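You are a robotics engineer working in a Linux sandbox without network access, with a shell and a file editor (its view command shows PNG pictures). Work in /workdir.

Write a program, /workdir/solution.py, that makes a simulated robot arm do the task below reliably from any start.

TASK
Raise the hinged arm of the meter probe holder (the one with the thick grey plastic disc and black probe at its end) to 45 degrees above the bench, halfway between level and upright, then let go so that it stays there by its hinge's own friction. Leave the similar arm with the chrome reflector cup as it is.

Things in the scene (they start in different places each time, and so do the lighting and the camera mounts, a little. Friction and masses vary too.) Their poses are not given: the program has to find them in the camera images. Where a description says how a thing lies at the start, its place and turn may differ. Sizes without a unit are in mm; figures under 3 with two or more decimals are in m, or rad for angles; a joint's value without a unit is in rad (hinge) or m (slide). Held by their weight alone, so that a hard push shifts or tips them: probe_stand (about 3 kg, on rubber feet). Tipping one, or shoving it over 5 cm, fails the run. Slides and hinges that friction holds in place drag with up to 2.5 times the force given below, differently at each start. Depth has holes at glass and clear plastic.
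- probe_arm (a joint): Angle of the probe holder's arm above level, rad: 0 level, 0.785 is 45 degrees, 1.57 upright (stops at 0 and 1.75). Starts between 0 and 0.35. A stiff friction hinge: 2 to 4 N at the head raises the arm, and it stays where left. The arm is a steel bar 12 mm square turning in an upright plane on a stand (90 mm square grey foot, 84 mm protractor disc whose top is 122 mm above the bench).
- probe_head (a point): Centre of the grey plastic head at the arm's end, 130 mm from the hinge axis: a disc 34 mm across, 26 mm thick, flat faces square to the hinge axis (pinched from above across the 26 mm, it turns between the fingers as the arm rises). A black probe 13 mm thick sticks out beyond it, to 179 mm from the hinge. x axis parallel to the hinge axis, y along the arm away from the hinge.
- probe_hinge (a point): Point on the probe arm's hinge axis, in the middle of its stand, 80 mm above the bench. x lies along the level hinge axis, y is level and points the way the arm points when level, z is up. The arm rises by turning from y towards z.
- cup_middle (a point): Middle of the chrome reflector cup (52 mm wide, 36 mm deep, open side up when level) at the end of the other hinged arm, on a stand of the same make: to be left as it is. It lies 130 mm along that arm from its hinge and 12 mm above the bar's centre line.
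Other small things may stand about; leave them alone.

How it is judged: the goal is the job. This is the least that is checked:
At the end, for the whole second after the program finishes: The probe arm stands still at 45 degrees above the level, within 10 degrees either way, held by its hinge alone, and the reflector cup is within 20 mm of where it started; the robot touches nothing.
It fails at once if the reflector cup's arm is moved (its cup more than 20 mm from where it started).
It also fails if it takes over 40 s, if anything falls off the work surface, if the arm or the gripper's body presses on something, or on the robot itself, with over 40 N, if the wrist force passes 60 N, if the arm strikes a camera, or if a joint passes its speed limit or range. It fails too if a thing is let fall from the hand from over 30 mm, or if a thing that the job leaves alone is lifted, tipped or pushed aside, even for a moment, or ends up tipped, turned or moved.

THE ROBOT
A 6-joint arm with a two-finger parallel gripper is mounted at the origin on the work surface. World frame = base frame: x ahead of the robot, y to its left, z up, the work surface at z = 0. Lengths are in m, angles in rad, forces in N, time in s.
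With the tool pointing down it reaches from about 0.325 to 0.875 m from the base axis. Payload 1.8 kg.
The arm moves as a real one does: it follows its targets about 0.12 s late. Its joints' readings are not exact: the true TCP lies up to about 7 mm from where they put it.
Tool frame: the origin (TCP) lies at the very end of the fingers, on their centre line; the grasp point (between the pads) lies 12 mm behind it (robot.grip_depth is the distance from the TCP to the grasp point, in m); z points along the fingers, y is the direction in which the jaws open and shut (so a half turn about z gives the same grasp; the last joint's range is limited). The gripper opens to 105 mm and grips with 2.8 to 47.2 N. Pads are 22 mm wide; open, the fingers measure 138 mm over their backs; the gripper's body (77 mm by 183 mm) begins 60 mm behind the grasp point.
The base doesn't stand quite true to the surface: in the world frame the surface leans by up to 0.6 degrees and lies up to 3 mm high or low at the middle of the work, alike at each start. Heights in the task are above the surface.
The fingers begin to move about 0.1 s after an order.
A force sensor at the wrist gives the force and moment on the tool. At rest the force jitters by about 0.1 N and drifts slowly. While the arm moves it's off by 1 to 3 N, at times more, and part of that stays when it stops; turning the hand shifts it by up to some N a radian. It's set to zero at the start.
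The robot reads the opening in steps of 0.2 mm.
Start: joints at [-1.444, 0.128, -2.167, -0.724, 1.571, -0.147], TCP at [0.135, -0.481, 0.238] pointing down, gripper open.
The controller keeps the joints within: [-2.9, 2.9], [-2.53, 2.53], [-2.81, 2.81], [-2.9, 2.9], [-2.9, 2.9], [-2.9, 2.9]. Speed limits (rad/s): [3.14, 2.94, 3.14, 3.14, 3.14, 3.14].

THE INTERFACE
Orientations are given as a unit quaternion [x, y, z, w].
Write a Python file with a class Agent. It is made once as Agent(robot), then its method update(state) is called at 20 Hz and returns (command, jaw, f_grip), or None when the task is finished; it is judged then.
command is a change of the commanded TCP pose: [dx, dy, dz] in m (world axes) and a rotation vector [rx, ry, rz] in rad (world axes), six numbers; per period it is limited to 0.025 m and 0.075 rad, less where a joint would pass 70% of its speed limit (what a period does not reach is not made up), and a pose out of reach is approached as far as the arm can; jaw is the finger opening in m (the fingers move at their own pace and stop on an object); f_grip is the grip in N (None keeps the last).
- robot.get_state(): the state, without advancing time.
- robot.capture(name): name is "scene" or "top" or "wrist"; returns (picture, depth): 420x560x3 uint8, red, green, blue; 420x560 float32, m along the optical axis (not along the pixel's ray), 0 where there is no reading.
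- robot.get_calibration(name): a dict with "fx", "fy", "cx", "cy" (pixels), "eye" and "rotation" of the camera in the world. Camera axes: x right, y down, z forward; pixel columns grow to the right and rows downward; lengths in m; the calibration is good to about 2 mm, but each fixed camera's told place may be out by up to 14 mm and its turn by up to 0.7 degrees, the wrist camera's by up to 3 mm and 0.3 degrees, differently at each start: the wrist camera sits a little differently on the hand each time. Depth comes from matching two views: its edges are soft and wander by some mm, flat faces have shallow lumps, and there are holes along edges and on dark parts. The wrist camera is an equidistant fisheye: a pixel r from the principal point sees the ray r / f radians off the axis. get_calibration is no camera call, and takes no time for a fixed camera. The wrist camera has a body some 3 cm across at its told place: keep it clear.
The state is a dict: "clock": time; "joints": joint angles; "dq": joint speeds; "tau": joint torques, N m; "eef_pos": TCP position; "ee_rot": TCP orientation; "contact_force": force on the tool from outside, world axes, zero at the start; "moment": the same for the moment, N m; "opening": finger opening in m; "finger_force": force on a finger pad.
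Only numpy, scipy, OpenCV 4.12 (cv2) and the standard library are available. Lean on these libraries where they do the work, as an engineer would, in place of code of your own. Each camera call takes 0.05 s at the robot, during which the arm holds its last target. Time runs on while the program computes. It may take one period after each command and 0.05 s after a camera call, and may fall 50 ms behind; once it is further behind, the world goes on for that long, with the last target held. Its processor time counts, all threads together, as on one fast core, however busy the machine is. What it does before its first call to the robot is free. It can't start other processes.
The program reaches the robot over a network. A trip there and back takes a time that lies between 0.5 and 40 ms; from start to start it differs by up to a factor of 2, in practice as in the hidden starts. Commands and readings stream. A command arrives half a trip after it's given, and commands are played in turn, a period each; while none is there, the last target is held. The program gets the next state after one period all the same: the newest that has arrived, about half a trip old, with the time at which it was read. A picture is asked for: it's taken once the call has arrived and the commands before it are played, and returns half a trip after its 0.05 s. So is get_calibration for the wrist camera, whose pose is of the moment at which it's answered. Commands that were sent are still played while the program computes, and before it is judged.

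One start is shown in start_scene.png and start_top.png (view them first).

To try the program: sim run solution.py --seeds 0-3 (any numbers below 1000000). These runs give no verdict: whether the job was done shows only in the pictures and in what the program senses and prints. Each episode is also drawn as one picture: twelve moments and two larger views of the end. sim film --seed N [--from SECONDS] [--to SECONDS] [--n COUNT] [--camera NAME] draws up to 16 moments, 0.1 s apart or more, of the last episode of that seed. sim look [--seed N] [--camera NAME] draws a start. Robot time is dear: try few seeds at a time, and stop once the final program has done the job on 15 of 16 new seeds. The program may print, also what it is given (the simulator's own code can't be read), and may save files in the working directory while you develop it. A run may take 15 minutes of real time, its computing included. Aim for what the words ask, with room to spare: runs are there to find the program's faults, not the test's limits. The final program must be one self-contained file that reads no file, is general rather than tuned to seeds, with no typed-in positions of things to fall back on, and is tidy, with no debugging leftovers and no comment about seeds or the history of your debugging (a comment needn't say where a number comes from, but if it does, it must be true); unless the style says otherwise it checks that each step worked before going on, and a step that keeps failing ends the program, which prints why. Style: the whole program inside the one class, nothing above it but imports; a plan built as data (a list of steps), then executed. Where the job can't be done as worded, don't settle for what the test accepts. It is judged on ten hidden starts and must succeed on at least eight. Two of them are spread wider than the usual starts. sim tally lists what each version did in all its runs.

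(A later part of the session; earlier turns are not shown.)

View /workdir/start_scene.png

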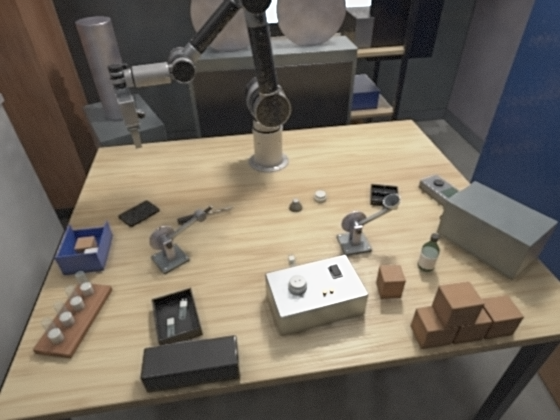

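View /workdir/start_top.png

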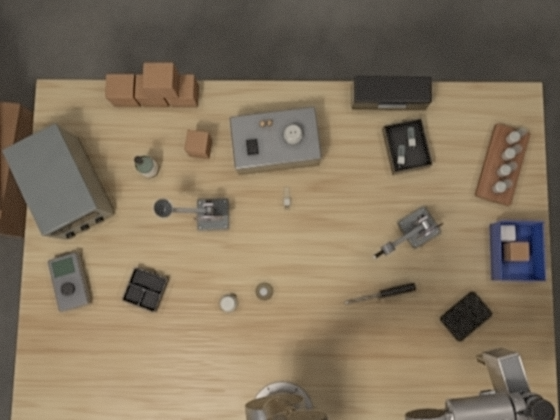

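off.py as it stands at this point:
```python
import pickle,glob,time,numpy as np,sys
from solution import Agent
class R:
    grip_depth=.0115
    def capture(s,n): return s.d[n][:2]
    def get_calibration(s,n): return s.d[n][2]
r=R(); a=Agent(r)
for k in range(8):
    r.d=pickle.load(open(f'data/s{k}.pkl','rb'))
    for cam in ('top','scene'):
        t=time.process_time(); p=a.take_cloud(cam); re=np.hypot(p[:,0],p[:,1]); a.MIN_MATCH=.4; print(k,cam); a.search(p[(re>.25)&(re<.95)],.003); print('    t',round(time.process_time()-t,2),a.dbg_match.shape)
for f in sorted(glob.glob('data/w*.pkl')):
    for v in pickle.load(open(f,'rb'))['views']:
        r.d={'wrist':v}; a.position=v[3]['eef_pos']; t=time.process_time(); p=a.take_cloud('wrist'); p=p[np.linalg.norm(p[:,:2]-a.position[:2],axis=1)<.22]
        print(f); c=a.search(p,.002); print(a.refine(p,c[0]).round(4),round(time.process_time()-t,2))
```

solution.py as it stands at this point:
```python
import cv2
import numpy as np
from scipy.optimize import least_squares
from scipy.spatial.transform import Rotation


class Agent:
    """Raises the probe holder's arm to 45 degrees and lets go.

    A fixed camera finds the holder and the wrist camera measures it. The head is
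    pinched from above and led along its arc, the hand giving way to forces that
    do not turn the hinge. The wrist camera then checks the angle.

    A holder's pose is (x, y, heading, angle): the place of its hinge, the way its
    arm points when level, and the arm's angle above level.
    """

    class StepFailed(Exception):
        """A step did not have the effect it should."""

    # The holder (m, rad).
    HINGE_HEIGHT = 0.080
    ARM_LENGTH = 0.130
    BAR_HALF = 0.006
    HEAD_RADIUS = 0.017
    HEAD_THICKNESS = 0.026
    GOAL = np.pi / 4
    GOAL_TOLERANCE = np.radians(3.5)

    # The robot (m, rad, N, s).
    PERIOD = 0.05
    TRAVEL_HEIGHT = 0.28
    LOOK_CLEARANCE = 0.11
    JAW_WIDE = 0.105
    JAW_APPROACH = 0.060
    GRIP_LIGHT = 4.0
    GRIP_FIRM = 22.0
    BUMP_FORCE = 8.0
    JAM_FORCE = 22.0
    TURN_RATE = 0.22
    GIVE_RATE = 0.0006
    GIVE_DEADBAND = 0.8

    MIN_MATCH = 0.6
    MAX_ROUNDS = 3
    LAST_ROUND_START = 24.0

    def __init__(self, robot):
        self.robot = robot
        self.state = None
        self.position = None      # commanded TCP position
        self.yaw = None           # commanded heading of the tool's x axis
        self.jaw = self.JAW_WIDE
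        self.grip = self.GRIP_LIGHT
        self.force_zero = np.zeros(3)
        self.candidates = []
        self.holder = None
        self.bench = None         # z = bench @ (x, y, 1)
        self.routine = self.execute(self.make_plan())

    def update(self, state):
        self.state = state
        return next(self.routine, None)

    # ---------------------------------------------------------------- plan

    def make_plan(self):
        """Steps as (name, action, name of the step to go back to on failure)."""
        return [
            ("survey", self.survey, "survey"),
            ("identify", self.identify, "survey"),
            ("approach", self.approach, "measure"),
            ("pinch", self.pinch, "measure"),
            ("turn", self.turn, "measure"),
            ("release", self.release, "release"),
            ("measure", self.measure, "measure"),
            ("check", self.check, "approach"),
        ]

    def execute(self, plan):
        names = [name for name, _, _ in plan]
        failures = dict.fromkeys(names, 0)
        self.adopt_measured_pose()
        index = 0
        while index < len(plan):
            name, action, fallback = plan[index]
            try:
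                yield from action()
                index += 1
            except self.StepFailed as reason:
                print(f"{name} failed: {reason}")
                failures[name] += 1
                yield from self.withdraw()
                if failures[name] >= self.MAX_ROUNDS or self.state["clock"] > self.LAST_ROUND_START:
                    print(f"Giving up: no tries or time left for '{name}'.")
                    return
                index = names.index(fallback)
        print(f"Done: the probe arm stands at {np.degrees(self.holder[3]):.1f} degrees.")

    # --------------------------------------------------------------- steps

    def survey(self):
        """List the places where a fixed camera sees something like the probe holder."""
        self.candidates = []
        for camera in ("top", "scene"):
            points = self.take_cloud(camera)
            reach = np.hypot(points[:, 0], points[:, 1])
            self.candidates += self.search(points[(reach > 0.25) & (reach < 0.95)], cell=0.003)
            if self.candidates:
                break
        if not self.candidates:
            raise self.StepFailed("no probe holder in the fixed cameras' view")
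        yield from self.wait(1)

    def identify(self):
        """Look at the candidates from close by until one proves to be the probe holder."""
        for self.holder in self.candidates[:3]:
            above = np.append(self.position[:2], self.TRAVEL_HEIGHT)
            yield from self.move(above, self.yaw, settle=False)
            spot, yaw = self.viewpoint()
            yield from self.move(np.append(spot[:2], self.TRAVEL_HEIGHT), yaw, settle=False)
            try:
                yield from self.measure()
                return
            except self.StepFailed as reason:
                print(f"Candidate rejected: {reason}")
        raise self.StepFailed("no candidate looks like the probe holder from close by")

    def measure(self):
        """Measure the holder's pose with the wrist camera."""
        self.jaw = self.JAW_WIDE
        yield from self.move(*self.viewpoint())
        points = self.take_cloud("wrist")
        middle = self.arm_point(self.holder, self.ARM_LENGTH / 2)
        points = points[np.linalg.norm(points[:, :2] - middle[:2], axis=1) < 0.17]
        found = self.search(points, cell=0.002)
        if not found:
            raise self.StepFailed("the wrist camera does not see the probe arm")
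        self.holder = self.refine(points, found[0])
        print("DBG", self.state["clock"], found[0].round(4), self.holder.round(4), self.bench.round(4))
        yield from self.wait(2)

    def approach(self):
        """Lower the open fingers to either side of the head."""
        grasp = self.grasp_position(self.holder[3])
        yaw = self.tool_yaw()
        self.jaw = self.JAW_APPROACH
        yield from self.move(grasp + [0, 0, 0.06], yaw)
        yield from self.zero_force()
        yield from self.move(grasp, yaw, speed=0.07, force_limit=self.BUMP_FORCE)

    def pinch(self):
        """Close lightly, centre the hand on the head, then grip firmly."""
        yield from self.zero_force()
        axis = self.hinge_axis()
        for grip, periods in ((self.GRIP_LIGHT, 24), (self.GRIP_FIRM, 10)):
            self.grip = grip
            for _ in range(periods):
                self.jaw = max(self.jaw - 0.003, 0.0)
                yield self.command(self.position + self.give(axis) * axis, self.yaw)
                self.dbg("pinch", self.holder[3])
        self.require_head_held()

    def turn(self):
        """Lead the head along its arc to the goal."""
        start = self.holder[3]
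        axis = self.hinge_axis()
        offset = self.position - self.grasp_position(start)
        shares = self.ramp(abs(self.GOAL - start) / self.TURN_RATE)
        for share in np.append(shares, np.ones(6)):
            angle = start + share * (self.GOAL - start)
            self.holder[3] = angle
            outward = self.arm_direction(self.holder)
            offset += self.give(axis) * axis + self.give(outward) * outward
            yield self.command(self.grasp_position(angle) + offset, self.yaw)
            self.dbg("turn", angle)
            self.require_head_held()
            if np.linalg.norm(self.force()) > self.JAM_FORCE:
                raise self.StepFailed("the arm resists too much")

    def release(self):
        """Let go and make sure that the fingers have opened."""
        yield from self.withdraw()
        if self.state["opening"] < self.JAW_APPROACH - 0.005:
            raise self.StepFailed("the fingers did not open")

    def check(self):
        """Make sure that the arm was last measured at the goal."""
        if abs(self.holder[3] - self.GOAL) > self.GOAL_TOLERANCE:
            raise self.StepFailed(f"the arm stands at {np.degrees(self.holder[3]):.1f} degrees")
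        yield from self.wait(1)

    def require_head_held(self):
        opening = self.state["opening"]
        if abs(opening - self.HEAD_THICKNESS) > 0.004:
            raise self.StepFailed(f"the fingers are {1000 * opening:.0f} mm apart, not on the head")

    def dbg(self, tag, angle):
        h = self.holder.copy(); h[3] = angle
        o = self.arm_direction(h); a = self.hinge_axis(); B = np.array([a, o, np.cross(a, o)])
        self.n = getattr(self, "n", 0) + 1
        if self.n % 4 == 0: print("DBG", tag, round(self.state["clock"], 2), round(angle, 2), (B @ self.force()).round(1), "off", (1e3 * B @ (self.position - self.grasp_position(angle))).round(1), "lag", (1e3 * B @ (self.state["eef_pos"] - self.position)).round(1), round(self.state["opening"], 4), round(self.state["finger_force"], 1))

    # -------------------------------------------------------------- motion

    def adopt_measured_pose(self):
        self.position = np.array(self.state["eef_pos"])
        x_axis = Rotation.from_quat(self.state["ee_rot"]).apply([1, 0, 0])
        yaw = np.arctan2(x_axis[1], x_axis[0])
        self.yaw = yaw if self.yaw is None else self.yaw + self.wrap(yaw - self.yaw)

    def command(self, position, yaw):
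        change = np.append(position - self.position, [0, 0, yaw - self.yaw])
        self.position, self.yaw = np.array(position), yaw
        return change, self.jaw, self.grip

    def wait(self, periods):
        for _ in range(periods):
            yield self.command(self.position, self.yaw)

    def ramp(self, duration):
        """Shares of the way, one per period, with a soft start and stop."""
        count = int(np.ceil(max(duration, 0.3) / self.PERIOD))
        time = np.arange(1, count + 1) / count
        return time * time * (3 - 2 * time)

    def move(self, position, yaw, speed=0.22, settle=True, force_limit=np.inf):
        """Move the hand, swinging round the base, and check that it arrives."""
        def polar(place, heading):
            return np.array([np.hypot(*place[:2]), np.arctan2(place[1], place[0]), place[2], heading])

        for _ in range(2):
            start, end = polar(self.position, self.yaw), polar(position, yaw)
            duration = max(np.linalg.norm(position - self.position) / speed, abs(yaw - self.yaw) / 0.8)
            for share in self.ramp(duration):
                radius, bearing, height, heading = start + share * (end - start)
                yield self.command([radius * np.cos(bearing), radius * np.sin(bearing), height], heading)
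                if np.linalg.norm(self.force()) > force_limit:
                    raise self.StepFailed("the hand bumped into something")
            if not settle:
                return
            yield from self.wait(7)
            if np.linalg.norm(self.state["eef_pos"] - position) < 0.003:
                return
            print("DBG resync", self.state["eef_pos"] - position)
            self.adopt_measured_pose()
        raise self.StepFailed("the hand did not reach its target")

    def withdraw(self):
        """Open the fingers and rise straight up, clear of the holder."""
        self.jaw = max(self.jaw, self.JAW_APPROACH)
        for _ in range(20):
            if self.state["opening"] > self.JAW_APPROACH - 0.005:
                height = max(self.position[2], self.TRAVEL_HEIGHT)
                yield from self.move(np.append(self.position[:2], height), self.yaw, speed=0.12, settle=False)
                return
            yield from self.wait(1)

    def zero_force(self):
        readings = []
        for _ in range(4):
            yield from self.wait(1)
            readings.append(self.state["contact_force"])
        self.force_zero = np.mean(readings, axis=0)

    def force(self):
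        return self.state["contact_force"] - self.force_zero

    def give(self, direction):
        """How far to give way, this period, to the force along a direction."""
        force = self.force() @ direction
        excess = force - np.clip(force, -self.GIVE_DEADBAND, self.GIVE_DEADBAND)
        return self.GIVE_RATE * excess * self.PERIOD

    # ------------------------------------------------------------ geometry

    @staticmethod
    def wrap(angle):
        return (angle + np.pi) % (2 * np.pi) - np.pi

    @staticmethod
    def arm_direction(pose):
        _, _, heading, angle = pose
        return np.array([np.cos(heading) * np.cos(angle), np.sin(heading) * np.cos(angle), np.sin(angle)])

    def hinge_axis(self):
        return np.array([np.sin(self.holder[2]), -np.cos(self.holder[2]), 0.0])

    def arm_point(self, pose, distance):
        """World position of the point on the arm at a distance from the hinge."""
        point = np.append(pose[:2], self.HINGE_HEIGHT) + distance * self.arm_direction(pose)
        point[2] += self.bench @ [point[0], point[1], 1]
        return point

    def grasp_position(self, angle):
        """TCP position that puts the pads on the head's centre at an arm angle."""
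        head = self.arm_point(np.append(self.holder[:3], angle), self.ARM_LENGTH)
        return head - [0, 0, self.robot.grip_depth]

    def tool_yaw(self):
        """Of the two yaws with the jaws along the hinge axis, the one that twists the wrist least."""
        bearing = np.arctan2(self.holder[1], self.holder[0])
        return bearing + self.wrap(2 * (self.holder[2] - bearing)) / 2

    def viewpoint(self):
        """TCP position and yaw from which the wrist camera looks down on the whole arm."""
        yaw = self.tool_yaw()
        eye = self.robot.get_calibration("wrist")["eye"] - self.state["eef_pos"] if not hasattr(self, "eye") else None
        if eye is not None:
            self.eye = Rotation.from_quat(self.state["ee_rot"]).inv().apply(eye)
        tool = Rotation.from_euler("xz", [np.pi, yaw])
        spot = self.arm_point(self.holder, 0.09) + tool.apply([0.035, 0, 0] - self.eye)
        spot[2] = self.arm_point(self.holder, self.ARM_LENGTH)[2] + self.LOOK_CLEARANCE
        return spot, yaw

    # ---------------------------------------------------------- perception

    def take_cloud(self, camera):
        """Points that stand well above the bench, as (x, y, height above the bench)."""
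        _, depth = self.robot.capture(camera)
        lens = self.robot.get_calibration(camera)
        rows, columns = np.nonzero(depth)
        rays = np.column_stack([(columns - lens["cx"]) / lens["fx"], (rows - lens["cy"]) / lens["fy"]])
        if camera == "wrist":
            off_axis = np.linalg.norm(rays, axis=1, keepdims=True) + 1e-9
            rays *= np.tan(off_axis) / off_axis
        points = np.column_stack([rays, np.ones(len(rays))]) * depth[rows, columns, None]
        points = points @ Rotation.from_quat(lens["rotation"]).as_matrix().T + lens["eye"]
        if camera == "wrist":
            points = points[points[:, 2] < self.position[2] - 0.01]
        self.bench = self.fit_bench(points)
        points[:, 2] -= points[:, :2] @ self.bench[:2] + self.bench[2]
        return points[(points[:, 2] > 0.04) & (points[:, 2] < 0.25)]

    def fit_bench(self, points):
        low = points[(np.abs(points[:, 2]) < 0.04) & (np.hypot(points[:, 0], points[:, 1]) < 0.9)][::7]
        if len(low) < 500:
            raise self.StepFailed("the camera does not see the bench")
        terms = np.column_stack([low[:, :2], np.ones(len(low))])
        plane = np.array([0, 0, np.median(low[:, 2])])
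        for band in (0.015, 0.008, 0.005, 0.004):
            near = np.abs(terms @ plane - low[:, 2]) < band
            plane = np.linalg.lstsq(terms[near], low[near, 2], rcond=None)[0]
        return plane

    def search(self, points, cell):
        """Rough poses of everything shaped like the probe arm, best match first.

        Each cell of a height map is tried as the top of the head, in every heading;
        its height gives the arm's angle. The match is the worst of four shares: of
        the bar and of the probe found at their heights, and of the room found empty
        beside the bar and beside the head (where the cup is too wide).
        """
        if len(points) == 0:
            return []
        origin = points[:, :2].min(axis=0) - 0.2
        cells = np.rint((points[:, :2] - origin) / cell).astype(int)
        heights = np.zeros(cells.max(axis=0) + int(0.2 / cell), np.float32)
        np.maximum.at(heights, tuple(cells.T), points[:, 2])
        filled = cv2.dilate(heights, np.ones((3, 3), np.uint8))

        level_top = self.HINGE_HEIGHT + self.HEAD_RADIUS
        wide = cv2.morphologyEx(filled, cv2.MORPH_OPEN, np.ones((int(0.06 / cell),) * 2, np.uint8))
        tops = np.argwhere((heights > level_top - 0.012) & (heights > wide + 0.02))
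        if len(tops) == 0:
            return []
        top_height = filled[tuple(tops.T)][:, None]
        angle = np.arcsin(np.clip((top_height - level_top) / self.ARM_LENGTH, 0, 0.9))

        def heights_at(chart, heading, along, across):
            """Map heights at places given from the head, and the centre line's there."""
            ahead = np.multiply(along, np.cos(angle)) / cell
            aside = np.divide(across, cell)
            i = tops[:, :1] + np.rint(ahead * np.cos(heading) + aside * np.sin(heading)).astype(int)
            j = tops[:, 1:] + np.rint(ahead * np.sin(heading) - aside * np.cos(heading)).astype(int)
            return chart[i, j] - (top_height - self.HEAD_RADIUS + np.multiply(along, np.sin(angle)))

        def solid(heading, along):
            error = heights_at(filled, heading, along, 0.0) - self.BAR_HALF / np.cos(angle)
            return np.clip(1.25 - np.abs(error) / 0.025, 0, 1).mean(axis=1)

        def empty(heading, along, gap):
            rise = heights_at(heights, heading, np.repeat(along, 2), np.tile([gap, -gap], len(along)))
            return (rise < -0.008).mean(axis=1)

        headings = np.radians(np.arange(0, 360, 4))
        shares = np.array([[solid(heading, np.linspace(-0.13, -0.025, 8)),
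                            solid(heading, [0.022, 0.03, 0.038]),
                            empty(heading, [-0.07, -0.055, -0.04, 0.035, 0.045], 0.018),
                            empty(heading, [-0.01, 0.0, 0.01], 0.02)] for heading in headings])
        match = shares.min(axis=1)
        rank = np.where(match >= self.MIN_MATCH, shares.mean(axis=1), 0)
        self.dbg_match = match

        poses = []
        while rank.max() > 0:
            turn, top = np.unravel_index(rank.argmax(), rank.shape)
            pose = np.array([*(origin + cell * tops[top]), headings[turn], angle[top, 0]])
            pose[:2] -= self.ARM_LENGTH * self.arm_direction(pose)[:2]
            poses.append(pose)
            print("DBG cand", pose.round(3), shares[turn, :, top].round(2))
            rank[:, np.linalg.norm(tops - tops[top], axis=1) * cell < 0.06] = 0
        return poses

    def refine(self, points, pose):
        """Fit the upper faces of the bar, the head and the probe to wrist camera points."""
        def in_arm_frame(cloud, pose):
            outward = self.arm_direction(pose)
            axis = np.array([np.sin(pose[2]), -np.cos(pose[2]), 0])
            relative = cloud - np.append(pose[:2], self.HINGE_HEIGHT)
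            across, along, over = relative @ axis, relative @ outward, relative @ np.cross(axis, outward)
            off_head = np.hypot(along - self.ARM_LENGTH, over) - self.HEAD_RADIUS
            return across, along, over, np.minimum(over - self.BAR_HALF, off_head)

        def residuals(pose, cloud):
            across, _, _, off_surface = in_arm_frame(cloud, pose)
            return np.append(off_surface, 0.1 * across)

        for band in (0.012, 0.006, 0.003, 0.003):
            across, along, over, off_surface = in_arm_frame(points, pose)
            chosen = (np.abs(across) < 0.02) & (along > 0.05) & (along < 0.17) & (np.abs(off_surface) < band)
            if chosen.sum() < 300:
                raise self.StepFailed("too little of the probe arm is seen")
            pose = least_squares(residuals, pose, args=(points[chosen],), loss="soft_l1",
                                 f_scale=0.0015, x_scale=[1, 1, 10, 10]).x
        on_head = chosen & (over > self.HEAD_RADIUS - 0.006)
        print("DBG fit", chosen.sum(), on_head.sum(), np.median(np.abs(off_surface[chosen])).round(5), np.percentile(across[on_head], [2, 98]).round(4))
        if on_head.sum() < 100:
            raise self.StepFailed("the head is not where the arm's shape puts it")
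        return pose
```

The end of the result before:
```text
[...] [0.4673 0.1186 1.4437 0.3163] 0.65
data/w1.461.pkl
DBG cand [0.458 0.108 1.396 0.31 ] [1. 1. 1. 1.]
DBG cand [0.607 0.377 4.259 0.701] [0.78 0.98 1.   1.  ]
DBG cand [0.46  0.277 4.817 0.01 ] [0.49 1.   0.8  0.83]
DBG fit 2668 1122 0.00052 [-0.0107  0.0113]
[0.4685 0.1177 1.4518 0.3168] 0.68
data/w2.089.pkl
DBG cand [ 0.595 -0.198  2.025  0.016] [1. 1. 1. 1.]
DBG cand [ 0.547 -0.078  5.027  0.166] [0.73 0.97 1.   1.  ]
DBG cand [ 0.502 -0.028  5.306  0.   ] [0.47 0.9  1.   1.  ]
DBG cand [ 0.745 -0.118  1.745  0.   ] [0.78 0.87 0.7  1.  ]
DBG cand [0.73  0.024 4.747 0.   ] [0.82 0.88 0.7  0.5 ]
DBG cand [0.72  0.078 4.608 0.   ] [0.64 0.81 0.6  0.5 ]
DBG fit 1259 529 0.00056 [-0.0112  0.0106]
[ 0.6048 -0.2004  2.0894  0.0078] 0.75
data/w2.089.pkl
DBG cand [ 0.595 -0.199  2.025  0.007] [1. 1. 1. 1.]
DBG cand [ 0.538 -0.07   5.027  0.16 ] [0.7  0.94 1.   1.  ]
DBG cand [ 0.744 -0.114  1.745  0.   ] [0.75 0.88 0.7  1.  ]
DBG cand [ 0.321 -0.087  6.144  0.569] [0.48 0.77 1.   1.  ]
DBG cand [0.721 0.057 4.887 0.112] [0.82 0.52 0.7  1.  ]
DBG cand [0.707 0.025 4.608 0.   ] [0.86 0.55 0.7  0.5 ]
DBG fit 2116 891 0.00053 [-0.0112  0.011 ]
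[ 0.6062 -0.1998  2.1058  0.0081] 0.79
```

```bash
cd /workdir; python3 - <<'E'
s=open('solution.py').read()
i=s.index('    def search('); j=s.index('    def refine(')
s=s[:i]+'''    def outline(self, heading, angle):
        """Plan view of the holder's upper parts, centred on the head, as map cells."""
        half = int(0.2 / self.CELL)
        x, y = np.mgrid[-half:half + 1, -half:half + 1] * self.CELL
        length = self.ARM_LENGTH * np.cos(angle)
        ahead = x * np.cos(heading) + y * np.sin(heading) + length
        right = x * np.sin(heading) - y * np.cos(heading)
        arm = (np.abs(right) < self.BAR_HALF) & (ahead > 0) & (ahead < self.PROBE_REACH * np.cos(angle))
        head = (np.abs(right) < self.HEAD_THICKNESS / 2) & (np.abs(ahead - length) < self.HEAD_RADIUS)
        hub = (np.abs(right - 0.006) < 0.024) & (np.abs(ahead) < 0.012)
        protractor = (np.abs(right + 0.0185) < 0.003) & (np.abs(ahead) < 0.040)
        return (arm | head | hub | protractor).astype(np.float32)

    def search(self, points, headings, angles):
        """Rough poses of whatever has the probe holder's outline from above, best first.

        The match is the intersection over union of the outline and the occupied map
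        cells in and around it, so the wide cup and solid boxes match badly.
        """
        if len(points) == 0:
            return []
        origin = points[:, :2].min(axis=0)
        cells = np.rint((points[:, :2] - origin) / self.CELL).astype(int)
        heights = np.zeros(cells.max(axis=0) + 1, np.float32)
        np.maximum.at(heights, tuple(cells.T), points[:, 2])
        occupied = (heights > 0).astype(np.float32)
        margin = cv2.getStructuringElement(cv2.MORPH_ELLIPSE, (15, 15))

        def count(kernel):
            return cv2.filter2D(occupied, -1, kernel, borderType=cv2.BORDER_CONSTANT)

        best = np.zeros_like(heights)
        best_heading = np.zeros_like(heights)
        for heading in headings:
            for angle in angles:
                outline = self.outline(heading, angle)
                shared = count(outline)
                match = shared / (outline.sum() + count(cv2.dilate(outline, margin)) - shared)
                best_heading[match > best] = heading
                best = np.maximum(best, match)

        head_tops = cv2.dilate(heights, np.ones((3, 3), np.uint8))
        poses = []
        while best.max() > self.MIN_MATCH:
            i, j = np.unravel_index(best.argmax(), best.shape)
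            rise = head_tops[i, j] - self.HEAD_RADIUS - self.HINGE_HEIGHT
            angle = np.arcsin(np.clip(rise / self.ARM_LENGTH, 0, 1))
            pose = np.array([*(origin + self.CELL * np.array([i, j])), best_heading[i, j], angle])
            pose[:2] -= self.ARM_LENGTH * self.arm_direction(pose)[:2]
            poses.append(pose)
            print("DBG cand", pose.round(3), best[i, j].round(2))
            cv2.circle(best, (int(j), int(i)), int(0.07 / self.CELL), 0, -1)
        return poses

'''+s[j:]
i=s.index('        self.candidates = []\n        for camera'); j=s.index('        if not self.candidates:')
s=s[:i]+'''        points = self.take_cloud("top")
        reach = np.hypot(points[:, 0], points[:, 1])
        points = points[(reach > 0.25) & (reach < 0.95)]
        self.candidates = self.search(points, np.radians(np.arange(0, 360, 4)), angles=[0.2])
'''+s[j:]
s=s.replace("a fixed camera sees","the top camera sees").replace("fixed cameras' view","top camera's view").replace("A fixed camera finds","The top camera finds")
s=s.replace("found = self.search(points, cell=0.002)","headings = self.holder[2] + np.radians(np.arange(-12, 13, 2))\n        found = self.search(points, headings, angles=[0.15, 0.4, 0.6, 0.8, 0.95])")
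s=s.replace("points[:, 2] > 0.04)","points[:, 2] > 0.06)").replace("    MIN_MATCH = 0.6\n","    CELL = 0.003\n    MIN_MATCH = 0.4\n").replace("    BAR_HALF =","    PROBE_REACH = 0.179\n    BAR_HALF =")
open('solution.py','w').write(s)
E
cat > off.py <<'E'
import pickle,glob,time,numpy as np,sys
from solution import Agent
np.set_printoptions(suppress=True)
class R:
    grip_depth=.0115
    def capture(s,n): return s.d[n][:2]
    def get_calibration(s,n): return s.d[n][2]
r=R(); a=Agent(r); a.MIN_MATCH=.36
for k in range(8):
    r.d=pickle.load(open(f'data/s{k}.pkl','rb'))
    t=time.process_time(); print(k); next(a.survey.__func__(a),None) if 0 else None
    p=a.take_cloud('top'); re=np.hypot(p[:,0],p[:,1]); a.search(p[(re>.25)&(re<.95)],np.radians(np.arange(0,360,4)),[.2]); print('    t',round(time.process_time()-t,2))
for f in sorted(glob.glob('data/w*.pkl')):
    for v in pickle.load(open(f,'rb'))['views']:
        r.d={'wrist':v}; a.position=v[3]['eef_pos']; t=time.process_time(); p=a.take_cloud('wrist'); p=p[np.linalg.norm(p[:,:2]-a.position[:2],axis=1)<.22]
        print(f); c=a.search(p,float(f[6:11])+np.radians(np.arange(-12,13,2)),[0.15, 0.4, 0.6, 0.8, 0.95]); print(a.refine(p,c[0]).round(4),round(time.process_time()-t,2))
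E
python3 off.py
```

```text
0
DBG cand [ 0.491 -0.374  1.257  0.059] 0.59
DBG cand [0.507 0.08  1.326 0.243] 0.52
DBG cand [0.544 0.203 4.398 0.   ] 0.5
DBG cand [0.884 0.258 1.745 0.   ] 0.41
DBG cand [ 0.904 -0.211  4.468  0.   ] 0.4
DBG cand [ 0.543 -0.244  4.259  0.   ] 0.39
    t 2.78
1
DBG cand [ 0.594 -0.183  2.094  0.   ] 0.55
DBG cand [0.873 0.294 1.745 0.   ] 0.42
DBG cand [ 0.524 -0.06   5.236  0.   ] 0.41
DBG cand [0.5   0.237 1.676 0.402] 0.4
DBG cand [0.739 0.305 6.213 0.   ] 0.39
DBG cand [0.889 0.308 3.281 0.   ] 0.37
    t 2.64
2
DBG cand [0.564 0.114 0.908 0.238] 0.57
DBG cand [ 0.519 -0.282  1.117  0.306] 0.49
DBG cand [ 0.575 -0.175  4.189  0.   ] 0.47
DBG cand [ 0.899 -0.204  4.538  0.   ] 0.45
DBG cand [0.647 0.22  4.049 0.   ] 0.37
    t 3.17
3
DBG cand [0.48  0.124 1.466 0.333] 0.59
DBG cand [0.495 0.245 4.538 0.   ] 0.41
DBG cand [ 0.591 -0.201  1.536  0.323] 0.41
DBG cand [ 0.903 -0.208  4.538  0.   ] 0.41
DBG cand [ 0.588 -0.09   4.817  0.   ] 0.4
DBG cand [0.885 0.264 1.676 0.   ] 0.38
DBG cand [0.708 0.247 4.747 0.   ] 0.37
    t 3.01
4
DBG cand [0.527 0.268 1.326 0.209] 0.54
DBG cand [ 0.545 -0.319  0.977  0.   ] 0.44
DBG cand [0.877 0.271 1.676 0.   ] 0.38
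DBG cand [ 0.615 -0.232  3.979  0.   ] 0.37
DBG cand [0.679 0.259 4.887 0.   ] 0.36
    t 3.32
5
DBG cand [ 0.548 -0.287  1.396  0.   ] 0.56
DBG cand [0.456 0.213 1.326 0.071] 0.53
DBG cand [ 0.578 -0.15   4.468  0.   ] 0.49
DBG cand [ 0.905 -0.213  4.468  0.   ] 0.42
DBG cand [0.885 0.271 1.745 0.   ] 0.39
DBG cand [0.491 0.343 4.398 0.   ] 0.36
    t 2.88
6
DBG cand [ 0.499 -0.359  1.466  0.348] 0.57
DBG cand [0.572 0.163 1.047 0.403] 0.51
DBG cand [0.634 0.268 4.189 0.   ] 0.42
DBG cand [0.885 0.267 1.745 0.   ] 0.39
DBG cand [ 0.513 -0.225  4.608  0.   ] 0.38
DBG cand [ 0.9   -0.226  4.468  0.   ] 0.38
DBG cand [ 0.873 -0.37   1.326  0.   ] 0.37
    t 2.65
7
DBG cand [ 0.471 -0.331  1.396  0.181] 0.61
DBG cand [0.527 0.225 1.885 0.135] 0.54
DBG cand [0.495 0.352 4.887 0.021] 0.44
DBG cand [ 0.492 -0.196  4.608  0.   ] 0.42
DBG cand [ 0.894 -0.215  4.538  0.   ] 0.42
DBG cand [0.885 0.267 1.745 0.   ] 0.41
DBG cand [0.762 0.222 0.419 0.   ] 0.37
DBG cand [0.548 0.506 2.164 0.415] 0.37
    t 2.56
data/w0.917.pkl
DBG cand [0.554 0.109 0.917 0.245] 0.76
DBG cand [0.506 0.055 0.847 0.042] 0.44
DBG cand [0.731 0.134 1.126 0.   ] 0.4
DBG fit 1459 639 0.00054 [-0.0112  0.0104]
[0.5534 0.1075 0.9151 0.2297] 1.08
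data/w0.917.pkl
DBG cand [0.555 0.11  0.917 0.247] 0.73
DBG cand [0.507 0.056 0.847 0.039] 0.49
DBG cand [0.732 0.132 1.126 0.   ] 0.42
DBG fit 2611 1105 0.00056 [-0.0106  0.0115]
[0.5559 0.1052 0.9468 0.2305] 1.04
data/w1.461.pkl
DBG cand [0.465 0.122 1.426 0.325] 0.73
DBG cand [0.455 0.046 1.426 0.076] 0.39
DBG cand [0.67  0.18  1.252 0.   ] 0.38
DBG fit 1557 662 0.00059 [-0.0108  0.0107]
[0.4673 0.1186 1.4437 0.3163] 1.02
data/w1.461.pkl
DBG cand [0.465 0.121 1.426 0.328] 0.65
DBG cand [0.446 0.048 1.356 0.082] 0.39
DBG cand [0.673 0.177 1.252 0.   ] 0.39
DBG cand [0.489 0.182 1.601 0.   ] 0.38
DBG fit 2668 1122 0.00052 [-0.0107  0.0113]
[0.4685 0.1177 1.4518 0.3168] 0.99
data/w2.089.pkl
DBG cand [ 0.603 -0.2    2.089  0.021] 0.77
DBG cand [ 0.639 -0.26   2.089  0.   ] 0.47
DBG cand [ 0.735 -0.178  1.88   0.   ] 0.36
DBG fit 1259 529 0.00056 [-0.0112  0.0106]
[ 0.6048 -0.2004  2.0894  0.0078] 0.98
data/w2.089.pkl
DBG cand [ 0.603 -0.201  2.089  0.017] 0.7
DBG cand [ 0.639 -0.261  2.089  0.   ] 0.45
DBG cand [ 0.586 -0.128  2.298  0.   ] 0.36
DBG fit 2116 891 0.00053 [-0.0112  0.011 ]
[ 0.6062 -0.1998  2.1058  0.0081] 1.02
```

```bash
cd /workdir; python3 - <<'E'
s=open('solution.py').read()
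i=s.index('    def outline('); j=s.index('        if len(points) == 0:')
s=s[:i]+'''    def template(self, heading, angle):
        """Weights for map cells around the head: the holder's plan view sums to one.

        Cells around it count against a match, most of all those beside the head,
        which the wide cup fills.
        """
        half = int(0.18 / self.CELL)
        x, y = np.mgrid[-half:half + 1, -half:half + 1].astype(np.float32) * self.CELL
        cos, sin, shortening = np.float32([np.cos(heading), np.sin(heading), np.cos(angle)])
        beyond_head = x * cos + y * sin
        ahead = beyond_head + self.ARM_LENGTH * shortening
        right = x * sin - y * cos
        aside = np.abs(right)
        arm = (aside < self.BAR_HALF) & (ahead > 0) & (ahead < self.PROBE_REACH * shortening)
        head = (aside < self.HEAD_THICKNESS / 2) & (np.abs(beyond_head) < self.HEAD_RADIUS)
        hub = (np.abs(right - 0.006) < 0.024) & (np.abs(ahead) < 0.012)
        protractor = (np.abs(right + 0.0185) < 0.003) & (np.abs(ahead) < 0.040)
        outline = arm | head | hub | protractor
        weights = -0.5 * cv2.dilate(outline.astype(np.float32), np.ones((11, 11), np.uint8))
        weights[(aside > 0.016) & (aside < 0.034) & (np.abs(beyond_head) < 0.024)] = -2.5
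        weights[outline] = 1
        return weights / np.float32(outline.sum())

    def search(self, points, headings, angles):
        """Rough poses of whatever has the probe holder's outline from above, best first."""
'''+s[j:]
i=s.index('        margin = cv2.getS'); j=s.index('        best = np.zeros_like')
s=s[:i]+s[j:]
i=s.index('                outline = self.outline'); j=s.index('                best_heading[match')
s=s[:i]+"                match = cv2.filter2D(occupied, -1, self.template(heading, angle), borderType=cv2.BORDER_CONSTANT)\n"+s[j:]
s=s.replace("np.arange(0, 360, 4)","np.arange(0, 360, 5)").replace("np.arange(-12, 13, 2)","np.arange(-12, 13, 3)")
open('solution.py','w').write(s)
E
sed -i 's/0,360,4/0,360,5/; s/-12,13,2/-12,13,3/; s/MIN_MATCH=.36/MIN_MATCH=.38/' off.py; python3 off.py
```

```text
0
DBG cand [ 0.49  -0.372  1.222  0.059] 0.62
    t 1.33
1
DBG cand [ 0.594 -0.183  2.094  0.   ] 0.55
DBG cand [0.873 0.294 1.745 0.   ] 0.38
    t 1.14
2
DBG cand [0.564 0.117 0.873 0.238] 0.54
DBG cand [ 0.899 -0.204  4.538  0.   ] 0.41
    t 1.12
3
DBG cand [0.475 0.125 1.396 0.317] 0.59
    t 1.12
4
DBG cand [0.528 0.27  1.309 0.142] 0.51
DBG cand [ 0.546 -0.315  0.96   0.   ] 0.39
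    t 1.08
5
DBG cand [0.453 0.214 1.309 0.071] 0.54
DBG cand [ 0.548 -0.287  1.396  0.   ] 0.44
    t 1.24
6
DBG cand [ 0.501 -0.359  1.484  0.348] 0.56
DBG cand [0.572 0.163 1.047 0.403] 0.38
    t 1.14
7
DBG cand [ 0.471 -0.331  1.396  0.181] 0.61
DBG cand [0.528 0.226 1.92  0.137] 0.42
    t 1.16
data/w0.917.pkl
DBG cand [0.554 0.109 0.917 0.245] 0.81
DBG cand [0.508 0.053 0.865 0.042] 0.4
DBG cand [0.731 0.134 1.126 0.   ] 0.38
DBG fit 1459 639 0.00054 [-0.0112  0.0104]
[0.5534 0.1075 0.9151 0.2297] 0.68
data/w0.917.pkl
DBG cand [0.555 0.11  0.917 0.247] 0.78
DBG cand [0.509 0.054 0.865 0.039] 0.47
DBG cand [0.732 0.132 1.126 0.   ] 0.4
DBG fit 2611 1105 0.00056 [-0.0106  0.0115]
[0.5559 0.1052 0.9468 0.2305] 0.67
data/w1.461.pkl
DBG cand [0.466 0.118 1.461 0.326] 0.76
DBG fit 1557 662 0.00059 [-0.0108  0.0107]
[0.4673 0.1186 1.4437 0.3163] 0.75
data/w1.461.pkl
DBG cand [0.466 0.115 1.461 0.328] 0.68
DBG fit 2668 1122 0.00052 [-0.0107  0.0113]
[0.4685 0.1177 1.4518 0.3168] 0.74
data/w2.089.pkl
DBG cand [ 0.603 -0.2    2.089  0.021] 0.83
DBG cand [ 0.639 -0.26   2.089  0.   ] 0.43
DBG fit 1259 529 0.00056 [-0.0112  0.0106]
[ 0.6048 -0.2004  2.0894  0.0078] 0.64
data/w2.089.pkl
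DBG cand [ 0.603 -0.201  2.089  0.017] 0.76
DBG cand [ 0.624 -0.267  1.932  0.   ] 0.42
DBG fit 2116 891 0.00053 [-0.0112  0.011 ]
[ 0.6062 -0.1998  2.1058  0.0081] 0.67
```

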